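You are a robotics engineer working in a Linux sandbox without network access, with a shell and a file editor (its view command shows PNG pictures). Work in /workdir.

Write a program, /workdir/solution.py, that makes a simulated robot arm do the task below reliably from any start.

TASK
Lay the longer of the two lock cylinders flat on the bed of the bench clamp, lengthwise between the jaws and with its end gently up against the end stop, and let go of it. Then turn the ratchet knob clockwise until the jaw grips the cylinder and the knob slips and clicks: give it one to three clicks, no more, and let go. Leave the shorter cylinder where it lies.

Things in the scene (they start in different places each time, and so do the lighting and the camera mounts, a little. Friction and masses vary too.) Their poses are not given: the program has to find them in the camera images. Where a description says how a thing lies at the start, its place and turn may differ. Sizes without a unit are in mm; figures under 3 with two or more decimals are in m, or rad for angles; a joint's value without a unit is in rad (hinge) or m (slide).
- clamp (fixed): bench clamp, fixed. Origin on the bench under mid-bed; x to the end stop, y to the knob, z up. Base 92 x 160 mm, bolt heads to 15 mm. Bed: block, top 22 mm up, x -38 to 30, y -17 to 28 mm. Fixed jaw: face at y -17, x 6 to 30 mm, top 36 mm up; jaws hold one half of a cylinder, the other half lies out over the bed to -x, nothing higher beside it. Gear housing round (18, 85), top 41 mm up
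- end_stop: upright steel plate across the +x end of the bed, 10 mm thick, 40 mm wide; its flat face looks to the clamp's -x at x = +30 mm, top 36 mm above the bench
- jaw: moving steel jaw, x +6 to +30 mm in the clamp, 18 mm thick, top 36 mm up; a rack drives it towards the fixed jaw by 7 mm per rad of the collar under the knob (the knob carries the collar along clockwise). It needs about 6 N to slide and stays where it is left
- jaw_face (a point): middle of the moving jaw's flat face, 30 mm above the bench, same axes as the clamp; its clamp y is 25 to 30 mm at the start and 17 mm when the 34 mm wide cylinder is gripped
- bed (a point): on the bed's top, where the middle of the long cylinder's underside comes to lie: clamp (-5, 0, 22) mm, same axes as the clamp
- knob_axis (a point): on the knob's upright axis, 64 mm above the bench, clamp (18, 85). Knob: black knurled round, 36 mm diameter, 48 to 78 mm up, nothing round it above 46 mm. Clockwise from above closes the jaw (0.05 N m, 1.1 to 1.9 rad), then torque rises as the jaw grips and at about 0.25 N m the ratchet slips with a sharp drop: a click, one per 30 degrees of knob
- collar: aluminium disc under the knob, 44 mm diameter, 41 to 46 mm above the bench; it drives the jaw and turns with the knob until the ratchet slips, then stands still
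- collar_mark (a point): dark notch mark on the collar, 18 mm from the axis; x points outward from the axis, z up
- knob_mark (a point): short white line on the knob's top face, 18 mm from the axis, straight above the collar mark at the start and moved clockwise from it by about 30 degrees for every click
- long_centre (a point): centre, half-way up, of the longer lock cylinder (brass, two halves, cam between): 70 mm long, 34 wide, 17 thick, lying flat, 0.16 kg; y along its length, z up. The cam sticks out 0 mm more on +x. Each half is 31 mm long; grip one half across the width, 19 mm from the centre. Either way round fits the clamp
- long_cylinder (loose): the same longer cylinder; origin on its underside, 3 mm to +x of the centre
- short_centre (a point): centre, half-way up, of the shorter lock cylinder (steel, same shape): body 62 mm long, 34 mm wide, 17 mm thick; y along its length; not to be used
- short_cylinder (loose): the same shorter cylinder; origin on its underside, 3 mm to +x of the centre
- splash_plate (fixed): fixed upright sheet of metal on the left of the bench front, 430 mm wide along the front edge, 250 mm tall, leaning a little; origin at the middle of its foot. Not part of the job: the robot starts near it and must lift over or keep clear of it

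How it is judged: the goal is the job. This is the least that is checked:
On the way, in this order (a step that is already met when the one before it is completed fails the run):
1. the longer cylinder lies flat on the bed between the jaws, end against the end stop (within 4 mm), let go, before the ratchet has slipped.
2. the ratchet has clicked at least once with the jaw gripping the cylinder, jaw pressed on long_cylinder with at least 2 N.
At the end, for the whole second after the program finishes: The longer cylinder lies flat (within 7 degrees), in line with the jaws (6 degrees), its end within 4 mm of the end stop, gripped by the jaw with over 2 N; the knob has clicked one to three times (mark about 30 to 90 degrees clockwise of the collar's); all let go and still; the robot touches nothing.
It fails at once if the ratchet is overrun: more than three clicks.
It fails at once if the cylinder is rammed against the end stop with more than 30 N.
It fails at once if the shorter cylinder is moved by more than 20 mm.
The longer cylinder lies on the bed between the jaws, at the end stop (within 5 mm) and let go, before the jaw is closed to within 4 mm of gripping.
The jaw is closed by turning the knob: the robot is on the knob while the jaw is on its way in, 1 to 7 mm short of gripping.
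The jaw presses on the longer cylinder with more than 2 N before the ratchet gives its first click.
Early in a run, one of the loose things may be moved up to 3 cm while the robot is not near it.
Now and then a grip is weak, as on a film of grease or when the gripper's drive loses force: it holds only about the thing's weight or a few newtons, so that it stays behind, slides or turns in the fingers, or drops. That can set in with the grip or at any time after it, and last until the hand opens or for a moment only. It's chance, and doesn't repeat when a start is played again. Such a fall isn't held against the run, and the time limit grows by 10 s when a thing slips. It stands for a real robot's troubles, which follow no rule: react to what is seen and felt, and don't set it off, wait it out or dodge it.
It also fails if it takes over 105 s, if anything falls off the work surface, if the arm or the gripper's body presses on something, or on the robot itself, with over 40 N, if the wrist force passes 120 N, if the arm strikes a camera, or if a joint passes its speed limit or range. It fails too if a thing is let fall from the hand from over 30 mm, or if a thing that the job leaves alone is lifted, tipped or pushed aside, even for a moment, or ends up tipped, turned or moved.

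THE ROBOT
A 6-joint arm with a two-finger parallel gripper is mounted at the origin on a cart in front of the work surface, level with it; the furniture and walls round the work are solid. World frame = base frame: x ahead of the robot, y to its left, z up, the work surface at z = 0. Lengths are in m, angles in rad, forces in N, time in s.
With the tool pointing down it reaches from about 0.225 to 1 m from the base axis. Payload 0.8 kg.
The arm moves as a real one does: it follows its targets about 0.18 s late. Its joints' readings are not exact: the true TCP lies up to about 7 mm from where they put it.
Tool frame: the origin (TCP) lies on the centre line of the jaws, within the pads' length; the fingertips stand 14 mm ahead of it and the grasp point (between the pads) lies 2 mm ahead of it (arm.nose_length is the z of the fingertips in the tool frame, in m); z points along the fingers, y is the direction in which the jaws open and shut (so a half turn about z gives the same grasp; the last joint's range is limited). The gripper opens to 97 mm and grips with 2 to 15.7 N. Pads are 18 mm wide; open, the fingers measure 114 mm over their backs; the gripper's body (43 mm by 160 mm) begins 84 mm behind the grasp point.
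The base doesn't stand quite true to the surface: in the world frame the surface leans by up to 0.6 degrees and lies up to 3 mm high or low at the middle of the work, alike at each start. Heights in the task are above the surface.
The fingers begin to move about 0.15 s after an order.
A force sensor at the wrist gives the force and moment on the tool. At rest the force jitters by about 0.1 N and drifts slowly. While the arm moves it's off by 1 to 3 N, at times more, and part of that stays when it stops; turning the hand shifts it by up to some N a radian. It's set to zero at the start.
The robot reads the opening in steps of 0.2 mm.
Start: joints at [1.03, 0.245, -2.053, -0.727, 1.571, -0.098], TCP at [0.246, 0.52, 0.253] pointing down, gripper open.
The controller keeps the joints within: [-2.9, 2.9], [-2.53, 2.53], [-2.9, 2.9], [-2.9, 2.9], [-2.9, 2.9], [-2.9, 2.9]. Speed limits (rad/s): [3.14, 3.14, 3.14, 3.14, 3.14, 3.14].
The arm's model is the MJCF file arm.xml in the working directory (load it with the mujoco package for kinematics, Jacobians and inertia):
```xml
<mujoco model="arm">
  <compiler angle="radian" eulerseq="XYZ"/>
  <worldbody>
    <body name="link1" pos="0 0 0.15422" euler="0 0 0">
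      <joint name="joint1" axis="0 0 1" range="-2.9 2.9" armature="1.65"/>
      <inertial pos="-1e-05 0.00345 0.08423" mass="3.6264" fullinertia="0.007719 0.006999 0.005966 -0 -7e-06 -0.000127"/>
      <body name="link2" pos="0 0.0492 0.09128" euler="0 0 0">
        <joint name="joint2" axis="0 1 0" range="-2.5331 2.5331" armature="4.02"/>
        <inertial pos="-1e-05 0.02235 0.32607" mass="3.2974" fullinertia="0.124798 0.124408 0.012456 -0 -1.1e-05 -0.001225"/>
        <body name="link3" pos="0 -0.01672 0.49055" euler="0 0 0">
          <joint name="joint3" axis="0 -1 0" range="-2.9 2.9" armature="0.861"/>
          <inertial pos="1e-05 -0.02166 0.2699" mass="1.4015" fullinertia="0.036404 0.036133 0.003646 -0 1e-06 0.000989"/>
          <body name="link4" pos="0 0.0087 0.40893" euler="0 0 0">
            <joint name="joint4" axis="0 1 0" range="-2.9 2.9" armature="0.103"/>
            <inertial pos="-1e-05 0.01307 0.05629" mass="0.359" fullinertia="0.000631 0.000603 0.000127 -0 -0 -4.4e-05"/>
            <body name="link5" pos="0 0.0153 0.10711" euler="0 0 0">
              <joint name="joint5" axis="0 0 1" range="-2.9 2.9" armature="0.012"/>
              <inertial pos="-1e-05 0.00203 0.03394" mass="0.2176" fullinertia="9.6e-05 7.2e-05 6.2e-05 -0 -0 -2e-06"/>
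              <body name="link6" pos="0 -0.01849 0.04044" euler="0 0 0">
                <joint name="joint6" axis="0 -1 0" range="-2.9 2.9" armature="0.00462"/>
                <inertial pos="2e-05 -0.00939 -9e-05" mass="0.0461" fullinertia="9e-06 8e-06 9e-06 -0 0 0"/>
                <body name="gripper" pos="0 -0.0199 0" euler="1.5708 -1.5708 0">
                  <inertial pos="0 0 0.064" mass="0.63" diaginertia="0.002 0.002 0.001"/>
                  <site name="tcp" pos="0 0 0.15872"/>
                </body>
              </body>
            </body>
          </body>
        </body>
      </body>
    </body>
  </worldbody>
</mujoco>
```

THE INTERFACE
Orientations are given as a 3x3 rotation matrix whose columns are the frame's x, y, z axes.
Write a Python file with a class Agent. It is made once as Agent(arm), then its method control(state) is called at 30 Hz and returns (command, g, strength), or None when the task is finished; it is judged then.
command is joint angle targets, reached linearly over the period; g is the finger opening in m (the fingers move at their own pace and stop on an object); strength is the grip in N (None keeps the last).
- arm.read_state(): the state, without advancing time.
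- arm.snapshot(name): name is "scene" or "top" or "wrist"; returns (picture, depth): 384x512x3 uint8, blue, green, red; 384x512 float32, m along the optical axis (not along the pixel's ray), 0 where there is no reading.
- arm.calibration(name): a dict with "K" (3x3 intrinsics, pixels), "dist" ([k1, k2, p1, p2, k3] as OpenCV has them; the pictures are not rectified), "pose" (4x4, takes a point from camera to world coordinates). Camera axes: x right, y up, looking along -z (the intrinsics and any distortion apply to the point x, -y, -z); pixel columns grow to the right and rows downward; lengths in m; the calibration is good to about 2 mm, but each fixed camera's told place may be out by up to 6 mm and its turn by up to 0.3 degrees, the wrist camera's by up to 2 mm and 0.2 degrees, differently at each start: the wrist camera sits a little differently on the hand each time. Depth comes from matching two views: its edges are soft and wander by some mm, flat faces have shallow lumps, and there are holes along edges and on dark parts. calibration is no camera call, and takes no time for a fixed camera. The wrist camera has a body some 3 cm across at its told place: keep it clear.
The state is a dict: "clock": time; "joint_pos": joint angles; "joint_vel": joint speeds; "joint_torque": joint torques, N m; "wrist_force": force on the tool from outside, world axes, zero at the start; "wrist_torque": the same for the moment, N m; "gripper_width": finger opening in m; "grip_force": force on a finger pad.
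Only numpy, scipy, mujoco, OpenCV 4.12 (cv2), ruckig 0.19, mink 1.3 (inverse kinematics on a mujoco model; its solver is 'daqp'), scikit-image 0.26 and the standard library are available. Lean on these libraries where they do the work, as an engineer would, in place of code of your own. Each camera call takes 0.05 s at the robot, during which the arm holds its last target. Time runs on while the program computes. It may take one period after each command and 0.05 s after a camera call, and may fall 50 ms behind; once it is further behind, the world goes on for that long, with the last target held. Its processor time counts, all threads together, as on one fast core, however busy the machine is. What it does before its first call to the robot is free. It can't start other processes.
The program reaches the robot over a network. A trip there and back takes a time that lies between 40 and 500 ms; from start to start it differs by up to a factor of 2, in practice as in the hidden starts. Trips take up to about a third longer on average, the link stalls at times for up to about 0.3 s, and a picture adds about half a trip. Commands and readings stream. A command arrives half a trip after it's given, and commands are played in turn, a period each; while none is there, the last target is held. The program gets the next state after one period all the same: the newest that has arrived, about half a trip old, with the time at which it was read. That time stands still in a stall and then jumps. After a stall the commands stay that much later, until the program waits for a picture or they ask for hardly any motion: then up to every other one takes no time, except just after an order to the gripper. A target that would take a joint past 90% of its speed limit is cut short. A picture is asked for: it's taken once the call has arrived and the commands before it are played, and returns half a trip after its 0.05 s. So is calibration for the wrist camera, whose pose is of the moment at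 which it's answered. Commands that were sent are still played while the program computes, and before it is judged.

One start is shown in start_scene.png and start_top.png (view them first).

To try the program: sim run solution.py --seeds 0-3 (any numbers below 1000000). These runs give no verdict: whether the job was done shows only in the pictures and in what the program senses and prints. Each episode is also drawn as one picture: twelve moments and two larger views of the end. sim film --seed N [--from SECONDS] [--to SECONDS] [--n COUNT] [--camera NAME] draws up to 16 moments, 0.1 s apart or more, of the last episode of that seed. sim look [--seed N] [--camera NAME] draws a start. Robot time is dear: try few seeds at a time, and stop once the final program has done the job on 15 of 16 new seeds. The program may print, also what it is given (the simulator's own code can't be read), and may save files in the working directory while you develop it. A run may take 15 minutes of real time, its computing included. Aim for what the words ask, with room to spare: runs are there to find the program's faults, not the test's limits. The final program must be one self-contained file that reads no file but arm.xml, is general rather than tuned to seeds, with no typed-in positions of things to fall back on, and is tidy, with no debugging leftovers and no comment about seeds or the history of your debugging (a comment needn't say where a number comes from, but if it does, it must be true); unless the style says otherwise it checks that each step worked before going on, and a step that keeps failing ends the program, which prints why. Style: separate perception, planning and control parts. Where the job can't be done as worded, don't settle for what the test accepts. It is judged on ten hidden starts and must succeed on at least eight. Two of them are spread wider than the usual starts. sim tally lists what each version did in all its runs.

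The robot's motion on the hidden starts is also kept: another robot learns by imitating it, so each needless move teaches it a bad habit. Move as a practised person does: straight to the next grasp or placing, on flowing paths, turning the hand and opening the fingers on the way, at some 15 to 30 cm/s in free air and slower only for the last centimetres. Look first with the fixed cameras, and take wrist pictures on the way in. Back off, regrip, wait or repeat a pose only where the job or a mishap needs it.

View /workdir/start_scene.png

View /workdir/start_top.png

```bash
cd /workdir; ls -la; sim --help; sim run --help; sim look --help; sim film --help; nproc; python -V
```

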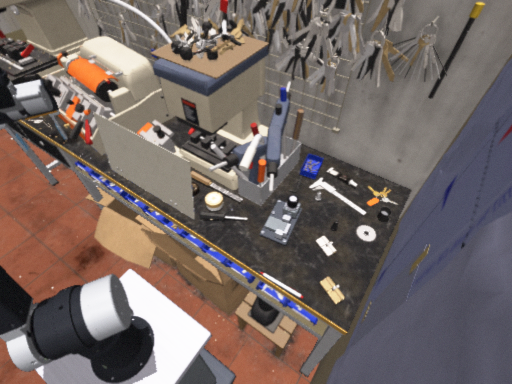

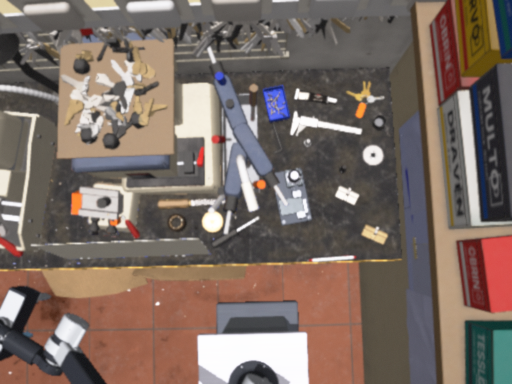

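```text
total 632
drwxr-xr-x  3 agent agent   4096 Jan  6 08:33 .
drwxr-xr-x 23 root  root    4096 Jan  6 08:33 ..
-rw-r--r--  1 agent agent   2066 Jan  1  1970 arm.xml
drwxr-xr-x  2 agent agent   4096 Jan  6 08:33 pics
-rw-r--r--  1 agent agent 351772 Jan  1  1970 start_scene.png
-rw-r--r--  1 agent agent 276070 Jan  1  1970 start_top.png
usage: sim [-h] {run,look,film,tally} ...

positional arguments:
  {run,look,film,tally}

options:
  -h, --help            show this help message and exit
usage: sim run [-h] [--seeds SEEDS] [--film] program

positional arguments:
  program

options:
  -h, --help     show this help message and exit
  --seeds SEEDS
  --film
usage: sim look [-h] [--seed SEED] [--camera CAMERA]

options:
  -h, --help       show this help message and exit
  --seed SEED
  --camera CAMERA
usage: sim film [-h] [--seed SEED] [--from START] [--to STOP] [--n N]
                [--camera CAMERA]

options:
  -h, --help       show this help message and exit
  --seed SEED
  --from START
  --to STOP
  --n N
  --camera CAMERA
4
Python 3.13.15
```

```bash
cd /workdir; ls pics; mkdir -p dev; cat > dev/cap.py <<'E'
import numpy as np, pickle, time, os
class Agent:
    def __init__(s, arm):
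        s.arm=arm
        print([a for a in dir(arm) if not a.startswith('_')])
        d={}
        d['state']=arm.read_state(); print(d['state'])
        for n in ['scene','top','wrist']:
            d[n]=arm.snapshot(n); d[n+'_cal']=arm.calibration(n); print(n,d[n+'_cal'], arm.read_state()['clock'])
        i=0
        while os.path.exists(f'/workdir/dev/cap{i}.pkl'): i+=1
        pickle.dump(d,open(f'/workdir/dev/cap{i}.pkl','wb'))
    def control(s,st): return None
E
time sim run dev/cap.py --seeds 0-7; ls dev pics
```

```text
seed 0: ran (2.08 s)
  peaks (forces smoothed over 0.04 s; joint_speed as a share of its limit): {'wrist_N': 0.01, 'joint_speed': 0.0}
  printed:
    ['IKError', 'calibration', 'nose_length', 'read_state', 'snapshot']
    {'clock': 0.0, 'joint_pos': array([ 1.02958334,  0.24578533, -2.05316484, -0.72614616,  1.57080003,
           -0.09845372]), 'joint_vel': array([ 5.39407494e-04, -2.84042864e-04, -1.02469370e-03, -1.74016704e-04,
           -7.72312536e-04,  8.44175115e-05]), 'joint_torque': array([-4.94646926e-02, -1.36349429e+01,  1.01277811e+01, -1.51756578e+00,
           -3.27109645e-03,  7.48520978e-03]), 'wrist_force': array([0., 0., 0.]), 'wrist_torque': array([-3.26394619e-05, -4.59247656e-04,  2.77803683e-04]), 'grip_force': 0.0, 'gripper_width': 0.096489}
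    scene {'K': array([[286.58673412,   0.        , 254.99255372],
           [  0.        , 286.58673412, 192.42444316],
           [  0.        ,   0.        ,   1.        ]]), 'dist': array([0.02255971, 0.        , 0.        , 0.        , 0.        ]), 'pose': array([[ 0.56354559,  0.65000741, -0.50981049,  0.06677287],
           [-0.82571593,  0.42478465, -0.37114849, -0.3904449 ],
           [-0.0246896 ,  0.63011774,  0.77610699,  0.7894777 ],
           [ 0.        ,  0.        ,  0.        ,  1.        ]])} 0.175
    top {'K': array([[482.2157413 ,   0.        , 254.59644084],
           [  0.        , 482.2157413 , 194.00475474],
           [  0.        ,   0.        ,   1.        ]]), 'dist': array([-0.07224538,  0.        ,  0.        ,  0.        ,  0.        ]), 'pose': array([[ 0.0026514 ,  0.99156353, -0.12959451,  0.38987875],
           [-0.99999235,  0.00300175,  0.00250819, -0.01400076],
           [ 0.00287604,  0.12958686,  0.9915639 ,  1.41916915],
           [ 0.        ,  0.        ,  0.        ,  1.        ]])} 0.3917
    wrist {'K': array([[291.34443326,   0.        , 261.11400726],
           [  0.        , 291.34443326, 191.57175236],
           [  0.        ,   0.        ,   1.        ]]), 'dist': array([-0.05400544,  0.        ,  0.        ,  0.        ,  0.        ]), 'pose': array([[ 0.90324048,  0.4109477 ,  0.12360673,  0.29215065],
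           [-0.42913305,  0.86414721,  0.26285817,  0.58234708],
           [ 0.00120655, -0.29046787,  0.95688398,  0.3899154 ],
           [ 0.        ,  0.        ,  0.        ,  1.        ]])} 0.725
seed 1: ran (2.13 s)
  peaks (forces smoothed over 0.04 s; joint_speed as a share of its limit): {'wrist_N': 0.01, 'joint_speed': 0.0}
  printed:
    ['IKError', 'calibration', 'nose_length', 'read_state', 'snapshot']
    {'clock': 0.0, 'joint_pos': array([ 1.0296084 ,  0.24580829, -2.05319978, -0.7261711 ,  1.57080711,
           -0.09838745]), 'joint_vel': array([-4.68387879e-05,  1.29219879e-04, -8.99657477e-04,  1.43530540e-04,
            8.59027873e-04,  8.24125690e-04]), 'joint_torque': array([ -0.04540883, -13.6594687 ,  10.13703802,  -1.51478821,
             0.01739667,   0.01742096]), 'wrist_force': array([0., 0., 0.]), 'wrist_torque': array([0.00532294, 0.00354842, 0.00200574]), 'grip_force': 0.0, 'gripper_width': 0.096489}
    scene {'K': array([[286.58673412,   0.        , 254.99255372],
           [  0.        , 286.58673412, 192.42444316],
           [  0.        ,   0.        ,   1.        ]]), 'dist': array([0.02255971, 0.        , 0.        , 0.        , 0.        ]), 'pose': array([[ 0.57472927,  0.62944307, -0.5229605 ,  0.08295691],
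           [-0.8183253 ,  0.43777832, -0.37241622, -0.37205763],
           [-0.00547404,  0.64199032,  0.7666932 ,  0.79204994],
           [ 0.        ,  0.        ,  0.        ,  1.        ]])} 0.1667
    top {'K': array([[482.2157413 ,   0.        , 254.59644084],
           [  0.        , 482.2157413 , 194.00475474],
           [  0.        ,   0.        ,   1.        ]]), 'dist': array([-0.07224538,  0.        ,  0.        ,  0.        ,  0.        ]), 'pose': array([[-0.01918174,  0.99419262, -0.1058919 ,  0.38963289],
           [-0.99980249, -0.01852279,  0.00720289, -0.02469552],
           [ 0.00519964,  0.10600915,  0.99435156,  1.41469649],
           [ 0.        ,  0.        ,  0.        ,  1.        ]])} 0.3917
    wrist {'K': array([[291.34443326,   0.        , 261.11400726],
           [  0.        , 291.34443326, 191.57175236],
           [  0.        ,   0.        ,   1.        ]]), 'dist': array([-0.05400544,  0.        ,  0.        ,  0.        ,  0.        ]), 'pose': array([[ 0.90324047,  0.4109478 ,  0.12360646,  0.29214985],
           [-0.42913308,  0.86414713,  0.26285841,  0.58234752],
           [ 0.00120692, -0.29046798,  0.95688395,  0.38991491],
           [ 0.        ,  0.        ,  0.        ,  1.        ]])} 0.7667
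seed 2: ran (2.3 s)
  peaks (forces smoothed over 0.04 s; joint_speed as a share of its limit): {'wrist_N': 0.01, 'joint_speed': 0.0}
  printed:
    ['IKError', 'calibration', 'nose_length', 'read_state', 'snapshot']
    {'clock': 0.0, 'joint_pos': array([ 1.02964212,  0.24580915, -2.05318366, -0.7261485 ,  1.57077985,
           -0.09836735]), 'joint_vel': array([-0.00015256, -0.00040008,  0.00036338,  0.00048469,  0.00044825,
           -0.00053894]), 'joint_torque': array([-4.93975030e-02, -1.36759552e+01,  1.01270502e+01, -1.51793863e+00,
           -1.57399557e-03, -1.34686569e-02]), 'wrist_force': array([0., 0., 0.]), 'wrist_torque': array([-8.17131909e-05,  7.73307103e-04,  5.83145823e-04]), 'grip_force': 0.0, 'gripper_width': 0.096489}
    scene {'K': array([[286.58673412,   0.        , 254.99255372],
           [  0.        , 286.58673412, 192.42444316],
           [  0.        ,   0.        ,   1.        ]]), 'dist': array([0.02255971, 0.        , 0.        , 0.        , 0.        ]), 'pose': array([[ 0.57738956,  0.63357777, -0.51497622,  0.06215037],
           [-0.81646776,  0.44704692, -0.36541682, -0.39073688],
           [-0.00130144,  0.63144934,  0.77541605,  0.79809305],
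           [ 0.        ,  0.        ,  0.        ,  1.        ]])} 0.1917
    top {'K': array([[482.2157413 ,   0.        , 254.59644084],
           [  0.        , 482.2157413 , 194.00475474],
           [  0.        ,   0.        ,   1.        ]]), 'dist': array([-0.07224538,  0.        ,  0.        ,  0.        ,  0.        ]), 'pose': array([[-0.02925565,  0.99159553, -0.12602547,  0.37604744],
           [-0.99955637, -0.02972599, -0.00185273, -0.03219323],
           [-0.00558339,  0.12591536,  0.99202528,  1.44363982],
           [ 0.        ,  0.        ,  0.        ,  1.        ]])} 0.4833
    wrist {'K': array([[291.34443326,   0.        , 261.11400726],
           [  0.        , 291.34443326, 191.57175236],
           [  0.        ,   0.        ,   1.        ]]), 'dist': array([-0.05400544,  0.        ,  0.        ,  0.        ,  0.        ]), 'pose': array([[ 0.90324023,  0.41094836,  0.12360631,  0.29215326],
           [-0.42913357,  0.86414695,  0.26285817,  0.5823457 ],
           [ 0.00120712, -0.2904677 ,  0.95688404,  0.38991665],
           [ 0.        ,  0.        ,  0.        ,  1.        ]])} 0.925
seed 3: ran (2.4 s)
  peaks (forces smoothed over 0.04 s; joint_speed as a share of its limit): {'wrist_N': 0.01, 'joint_speed': 0.0}
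  printed:
    ['IKError', 'calibration', 'nose_length', 'read_state', 'snapshot']
    {'clock': 0.0, 'joint_pos': array([ 1.02961782,  0.24580464, -2.05320869, -0.72615134,  1.57084083,
           -0.09840065]), 'joint_vel': array([-2.92170724e-04,  4.03352317e-04, -8.29478359e-05,  6.53442860e-04,
           -2.32910023e-04, -3.39861096e-04]), 'joint_torque': array([-6.50514771e-02, -1.37036541e+01,  1.01228366e+01, -1.49695546e+00,
            7.25185431e-03, -2.67824155e-03]), 'wrist_force': array([0., 0., 0.]), 'wrist_torque': array([-0.00419046,  0.00065634,  0.00319449]), 'grip_force': 0.0, 'gripper_width': 0.096489}
    scene {'K': array([[286.58673412,   0.        , 254.99255372],
           [  0.        , 286.58673412, 192.42444316],
           [  0.        ,   0.        ,   1.        ]]), 'dist': array([0.02255971, 0.        , 0.        , 0.        , 0.        ]), 'pose': array([[ 0.61598712,  0.60037993, -0.51000374,  0.07172425],
           [-0.78758951,  0.48268725, -0.38303495, -0.37905681],
           [ 0.01620581,  0.6376182 ,  0.77018206,  0.80229902],
           [ 0.        ,  0.        ,  0.        ,  1.        ]])} 0.2167
    top {'K': array([[482.2157413 ,   0.        , 254.59644084],
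           [  0.        , 482.2157413 , 194.00475474],
           [  0.        ,   0.        ,   1.        ]]), 'dist': array([-0.07224538,  0.        ,  0.        ,  0.        ,  0.        ]), 'pose': array([[-0.01245177,  0.99351122, -0.11305051,  0.39127249],
           [-0.99991811, -0.01270585, -0.00152718, -0.03262411],
           [-0.00295368,  0.11302224,  0.99358807,  1.43848194],
           [ 0.        ,  0.        ,  0.        ,  1.        ]])} 0.5167
    wrist {'K': array([[291.34443326,   0.        , 261.11400726],
           [  0.        , 291.34443326, 191.57175236],
           [  0.        ,   0.        ,   1.        ]]), 'dist': array([-0.05400544,  0.        ,  0.        ,  0.        ,  0.        ]), 'pose': array([[ 0.90324034,  0.41094811,  0.12360639,  0.29215187],
           [-0.42913335,  0.86414706,  0.26285818,  0.58234665],
           [ 0.00120698, -0.29046774,  0.95688402,  0.38991484],
           [ 0.        ,  0.        ,  0.        ,  1.        ]])} 1.0167
seed 4: ran (2.25 s)
  peaks (forces smoothed over 0.04 s; joint_speed as a share of its limit): {'wrist_N': 0.01, 'joint_speed': 0.0}
  printed:
    ['IKError', 'calibration', 'nose_length', 'read_state', 'snapshot']
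    {'clock': 0.0, 'joint_pos': array([ 1.0296143 ,  0.24580935, -2.05319074, -0.72613125,  1.57081234,
           -0.09840236]), 'joint_vel': array([ 2.28236723e-05,  1.80525751e-04, -4.16858373e-04, -1.99599751e-04,
           -4.56718126e-04,  2.86076422e-04]), 'joint_torque': array([-5.26592767e-02, -1.36904669e+01,  1.01227529e+01, -1.51052164e+00,
           -1.83005215e-02, -1.02309157e-02]), 'wrist_force': array([0., 0., 0.]), 'wrist_torque': array([ 0.00074335, -0.00139032,  0.00650602]), 'grip_force': 0.0, 'gripper_width': 0.096489}
    scene {'K': array([[286.58673412,   0.        , 254.99255372],
           [  0.        , 286.58673412, 192.42444316],
           [  0.        ,   0.        ,   1.        ]]), 'dist': array([0.02255971, 0.        , 0.        , 0.        , 0.        ]), 'pose': array([[ 5.66623471e-01,  6.49016237e-01, -5.07657134e-01,
             7.82688864e-02],
           [-8.23976568e-01,  4.46813474e-01, -3.48454207e-01,
            -3.68236528e-01],
           [ 6.75608563e-04,  6.15739915e-01,  7.87949174e-01,
             8.13724729e-01],
           [ 0.00000000e+00,  0.00000000e+00,  0.00000000e+00,
             1.00000000e+00]])} 0.1833
    top {'K': array([[482.2157413 ,   0.        , 254.59644084],
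           [  0.        , 482.2157413 , 194.00475474],
           [  0.        ,   0.        ,   1.        ]]), 'dist': array([-0.07224538,  0.        ,  0.        ,  0.        ,  0.        ]), 'pose': array([[-0.03270377,  0.99079562, -0.13135638,  0.39180615],
           [-0.99945108, -0.03172376,  0.00954697, -0.02649196],
           [ 0.00529198,  0.1315965 ,  0.99128924,  1.41128513],
           [ 0.        ,  0.        ,  0.        ,  1.        ]])} 0.45
    wrist {'K': array([[291.34443326,   0.        , 261.11400726],
           [  0.        , 291.34443326, 191.57175236],
           [  0.        ,   0.        ,   1.        ]]), 'dist': array([-0.05400544,  0.        ,  0.        ,  0.        ,  0.        ]), 'pose': array([[ 0.90324022,  0.41094829,  0.12360665,  0.29214844],
           [-0.42913359,  0.8641469 ,  0.26285833,  0.58234823],
           [ 0.00120687, -0.29046798,  0.95688395,  0.3899146 ],
           [ 0.        ,  0.        ,  0.        ,  1.        ]])} 0.875
seed 5: ran (2.02 s)
  peaks (forces smoothed over 0.04 s; joint_speed as a share of its limit): {'wrist_N': 0.01, 'joint_speed': 0.0}
  printed:
    ['IKError', 'calibration', 'nose_length', 'read_state', 'snapshot']
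    {'clock': 0.0, 'joint_pos': array([ 1.02961971,  0.24578278, -2.05319725, -0.72618955,  1.5708171 ,
           -0.09843384]), 'joint_vel': array([ 3.45839242e-04,  8.74483832e-04, -5.89030584e-04, -5.77841816e-04,
            1.95845272e-04,  7.10882064e-05]), 'joint_torque': array([-5.08092586e-02, -1.37247460e+01,  1.01040195e+01, -1.50190117e+00,
           -2.33203703e-02,  8.71142355e-03]), 'wrist_force': array([0., 0., 0.]), 'wrist_torque': array([-0.00626133, -0.00220218, -0.00053418]), 'grip_force': 0.0, 'gripper_width': 0.096489}
    scene {'K': array([[286.58673412,   0.        , 254.99255372],
           [  0.        , 286.58673412, 192.42444316],
           [  0.        ,   0.        ,   1.        ]]), 'dist': array([0.02255971, 0.        , 0.        , 0.        , 0.        ]), 'pose': array([[ 0.55263762,  0.63285373, -0.54229864,  0.07368173],
           [-0.83335473,  0.41136247, -0.36918939, -0.36278397],
           [-0.01056158,  0.65595508,  0.75472603,  0.7906849 ],
           [ 0.        ,  0.        ,  0.        ,  1.        ]])} 0.15
    top {'K': array([[482.2157413 ,   0.        , 254.59644084],
           [  0.        , 482.2157413 , 194.00475474],
           [  0.        ,   0.        ,   1.        ]]), 'dist': array([-0.07224538,  0.        ,  0.        ,  0.        ,  0.        ]), 'pose': array([[-0.01973812,  0.99038384, -0.13693161,  0.36637365],
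           [-0.9998027 , -0.01924653,  0.00491319, -0.02627949],
           [ 0.00223048,  0.13700157,  0.99056832,  1.441419  ],
           [ 0.        ,  0.        ,  0.        ,  1.        ]])} 0.3583
    wrist {'K': array([[291.34443326,   0.        , 261.11400726],
           [  0.        , 291.34443326, 191.57175236],
           [  0.        ,   0.        ,   1.        ]]), 'dist': array([-0.05400544,  0.        ,  0.        ,  0.        ,  0.        ]), 'pose': array([[ 0.9032403 ,  0.41094813,  0.12360658,  0.29215396],
           [-0.42913343,  0.86414708,  0.262858  ,  0.58234537],
           [ 0.00120674, -0.29046766,  0.95688405,  0.38991685],
           [ 0.        ,  0.        ,  0.        ,  1.        ]])} 0.6667
seed 6: ran (2.14 s)
  peaks (forces smoothed over 0.04 s; joint_speed as a share of its limit): {'wrist_N': 0.01, 'joint_speed': 0.0}
  printed:
    ['IKError', 'calibration', 'nose_length', 'read_state', 'snapshot']
    {'clock': 0.0, 'joint_pos': array([ 1.02958109,  0.24577866, -2.05319816, -0.72616209,  1.57077152,
           -0.09837167]), 'joint_vel': array([-0.00034282,  0.00071069, -0.00011327, -0.00026654, -0.00033703,
            0.00034932]), 'joint_torque': array([-5.84751654e-02, -1.36924409e+01,  1.01258128e+01, -1.49299437e+00,
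            1.63256775e-02,  8.36724092e-03]), 'wrist_force': array([0., 0., 0.]), 'wrist_torque': array([ 0.00077444, -0.00419018,  0.00288928]), 'grip_force': 0.0, 'gripper_width': 0.096489}
    scene {'K': array([[286.58673412,   0.        , 254.99255372],
           [  0.        , 286.58673412, 192.42444316],
           [  0.        ,   0.        ,   1.        ]]), 'dist': array([0.02255971, 0.        , 0.        , 0.        , 0.        ]), 'pose': array([[ 0.55903205,  0.64938306, -0.51554321,  0.08462395],
           [-0.82901797,  0.42683531, -0.36130433, -0.36254874],
           [-0.01457287,  0.62937529,  0.77696485,  0.81471329],
           [ 0.        ,  0.        ,  0.        ,  1.        ]])} 0.175
    top {'K': array([[482.2157413 ,   0.        , 254.59644084],
           [  0.        , 482.2157413 , 194.00475474],
           [  0.        ,   0.        ,   1.        ]]), 'dist': array([-0.07224538,  0.        ,  0.        ,  0.        ,  0.        ]), 'pose': array([[ 2.37433266e-02,  9.92139896e-01, -1.22860417e-01,
             3.74158090e-01],
           [-9.99717822e-01,  2.34737281e-02, -3.64156857e-03,
            -4.50023197e-02],
           [-7.28953435e-04,  1.22912211e-01,  9.92417280e-01,
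             1.44229614e+00],
           [ 0.00000000e+00,  0.00000000e+00,  0.00000000e+00,
             1.00000000e+00]])} 0.4083
    wrist {'K': array([[291.34443326,   0.        , 261.11400726],
           [  0.        , 291.34443326, 191.57175236],
           [  0.        ,   0.        ,   1.        ]]), 'dist': array([-0.05400544,  0.        ,  0.        ,  0.        ,  0.        ]), 'pose': array([[ 0.90324039,  0.41094791,  0.12360668,  0.29215038],
           [-0.42913324,  0.86414716,  0.26285804,  0.58234743],
           [ 0.0012066 , -0.29046774,  0.95688403,  0.38991461],
           [ 0.        ,  0.        ,  0.        ,  1.        ]])} 0.775
seed 7: ran (2.13 s)
  peaks (forces smoothed over 0.04 s; joint_speed as a share of its limit): {'wrist_N': 0.01, 'joint_speed': 0.0}
  printed:
    ['IKError', 'calibration', 'nose_length', 'read_state', 'snapshot']
    {'clock': 0.0, 'joint_pos': array([ 1.02959027,  0.2458102 , -2.0532035 , -0.72619917,  1.57081254,
           -0.09842573]), 'joint_vel': array([-2.22579772e-04,  1.18005736e-05, -1.30931395e-04,  2.55161293e-04,
            6.37519908e-04, -4.05620723e-04]), 'joint_torque': array([ -0.05314493, -13.67135381,  10.1106532 ,  -1.47515756,
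            -0.01590515,  -0.02600645]), 'wrist_force': array([0., 0., 0.]), 'wrist_torque': array([ 0.00493781, -0.00172111, -0.0045591 ]), 'grip_force': 0.0, 'gripper_width': 0.096489}
    scene {'K': array([[286.58673412,   0.        , 254.99255372],
           [  0.        , 286.58673412, 192.42444316],
           [  0.        ,   0.        ,   1.        ]]), 'dist': array([0.02255971, 0.        , 0.        , 0.        , 0.        ]), 'pose': array([[ 0.53887617,  0.63669668, -0.55157032,  0.05282761],
           [-0.84228846,  0.3973375 , -0.36424314, -0.3837793 ],
           [-0.01275283,  0.66086326,  0.75039798,  0.78649398],
           [ 0.        ,  0.        ,  0.        ,  1.        ]])} 0.175
    top {'K': array([[482.2157413 ,   0.        , 254.59644084],
           [  0.        , 482.2157413 , 194.00475474],
           [  0.        ,   0.        ,   1.        ]]), 'dist': array([-0.07224538,  0.        ,  0.        ,  0.        ,  0.        ]), 'pose': array([[-0.01556825,  0.99347177, -0.11301095,  0.39093664],
           [-0.99955053, -0.01256742,  0.02721752, -0.01577295],
           [ 0.02561958,  0.11338388,  0.99322089,  1.4114029 ],
           [ 0.        ,  0.        ,  0.        ,  1.        ]])} 0.4083
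    wrist {'K': array([[291.34443326,   0.        , 261.11400726],
           [  0.        , 291.34443326, 191.57175236],
           [  0.        ,   0.        ,   1.        ]]), 'dist': array([-0.05400544,  0.        ,  0.        ,  0.        ,  0.        ]), 'pose': array([[ 0.90324047,  0.4109478 ,  0.12360646,  0.29214758],
           [-0.42913308,  0.86414713,  0.26285841,  0.58234902],
           [ 0.00120692, -0.29046798,  0.95688395,  0.38991254],
           [ 0.        ,  0.        ,  0.        ,  1.        ]])} 0.775
8 run
dev:
cap.py
cap0.pkl
cap1.pkl
cap2.pkl
cap3.pkl
cap4.pkl
cap5.pkl
cap6.pkl
cap7.pkl

pics:

real	1m22.451s
user	0m0.055s
sys	0m0.017s
```

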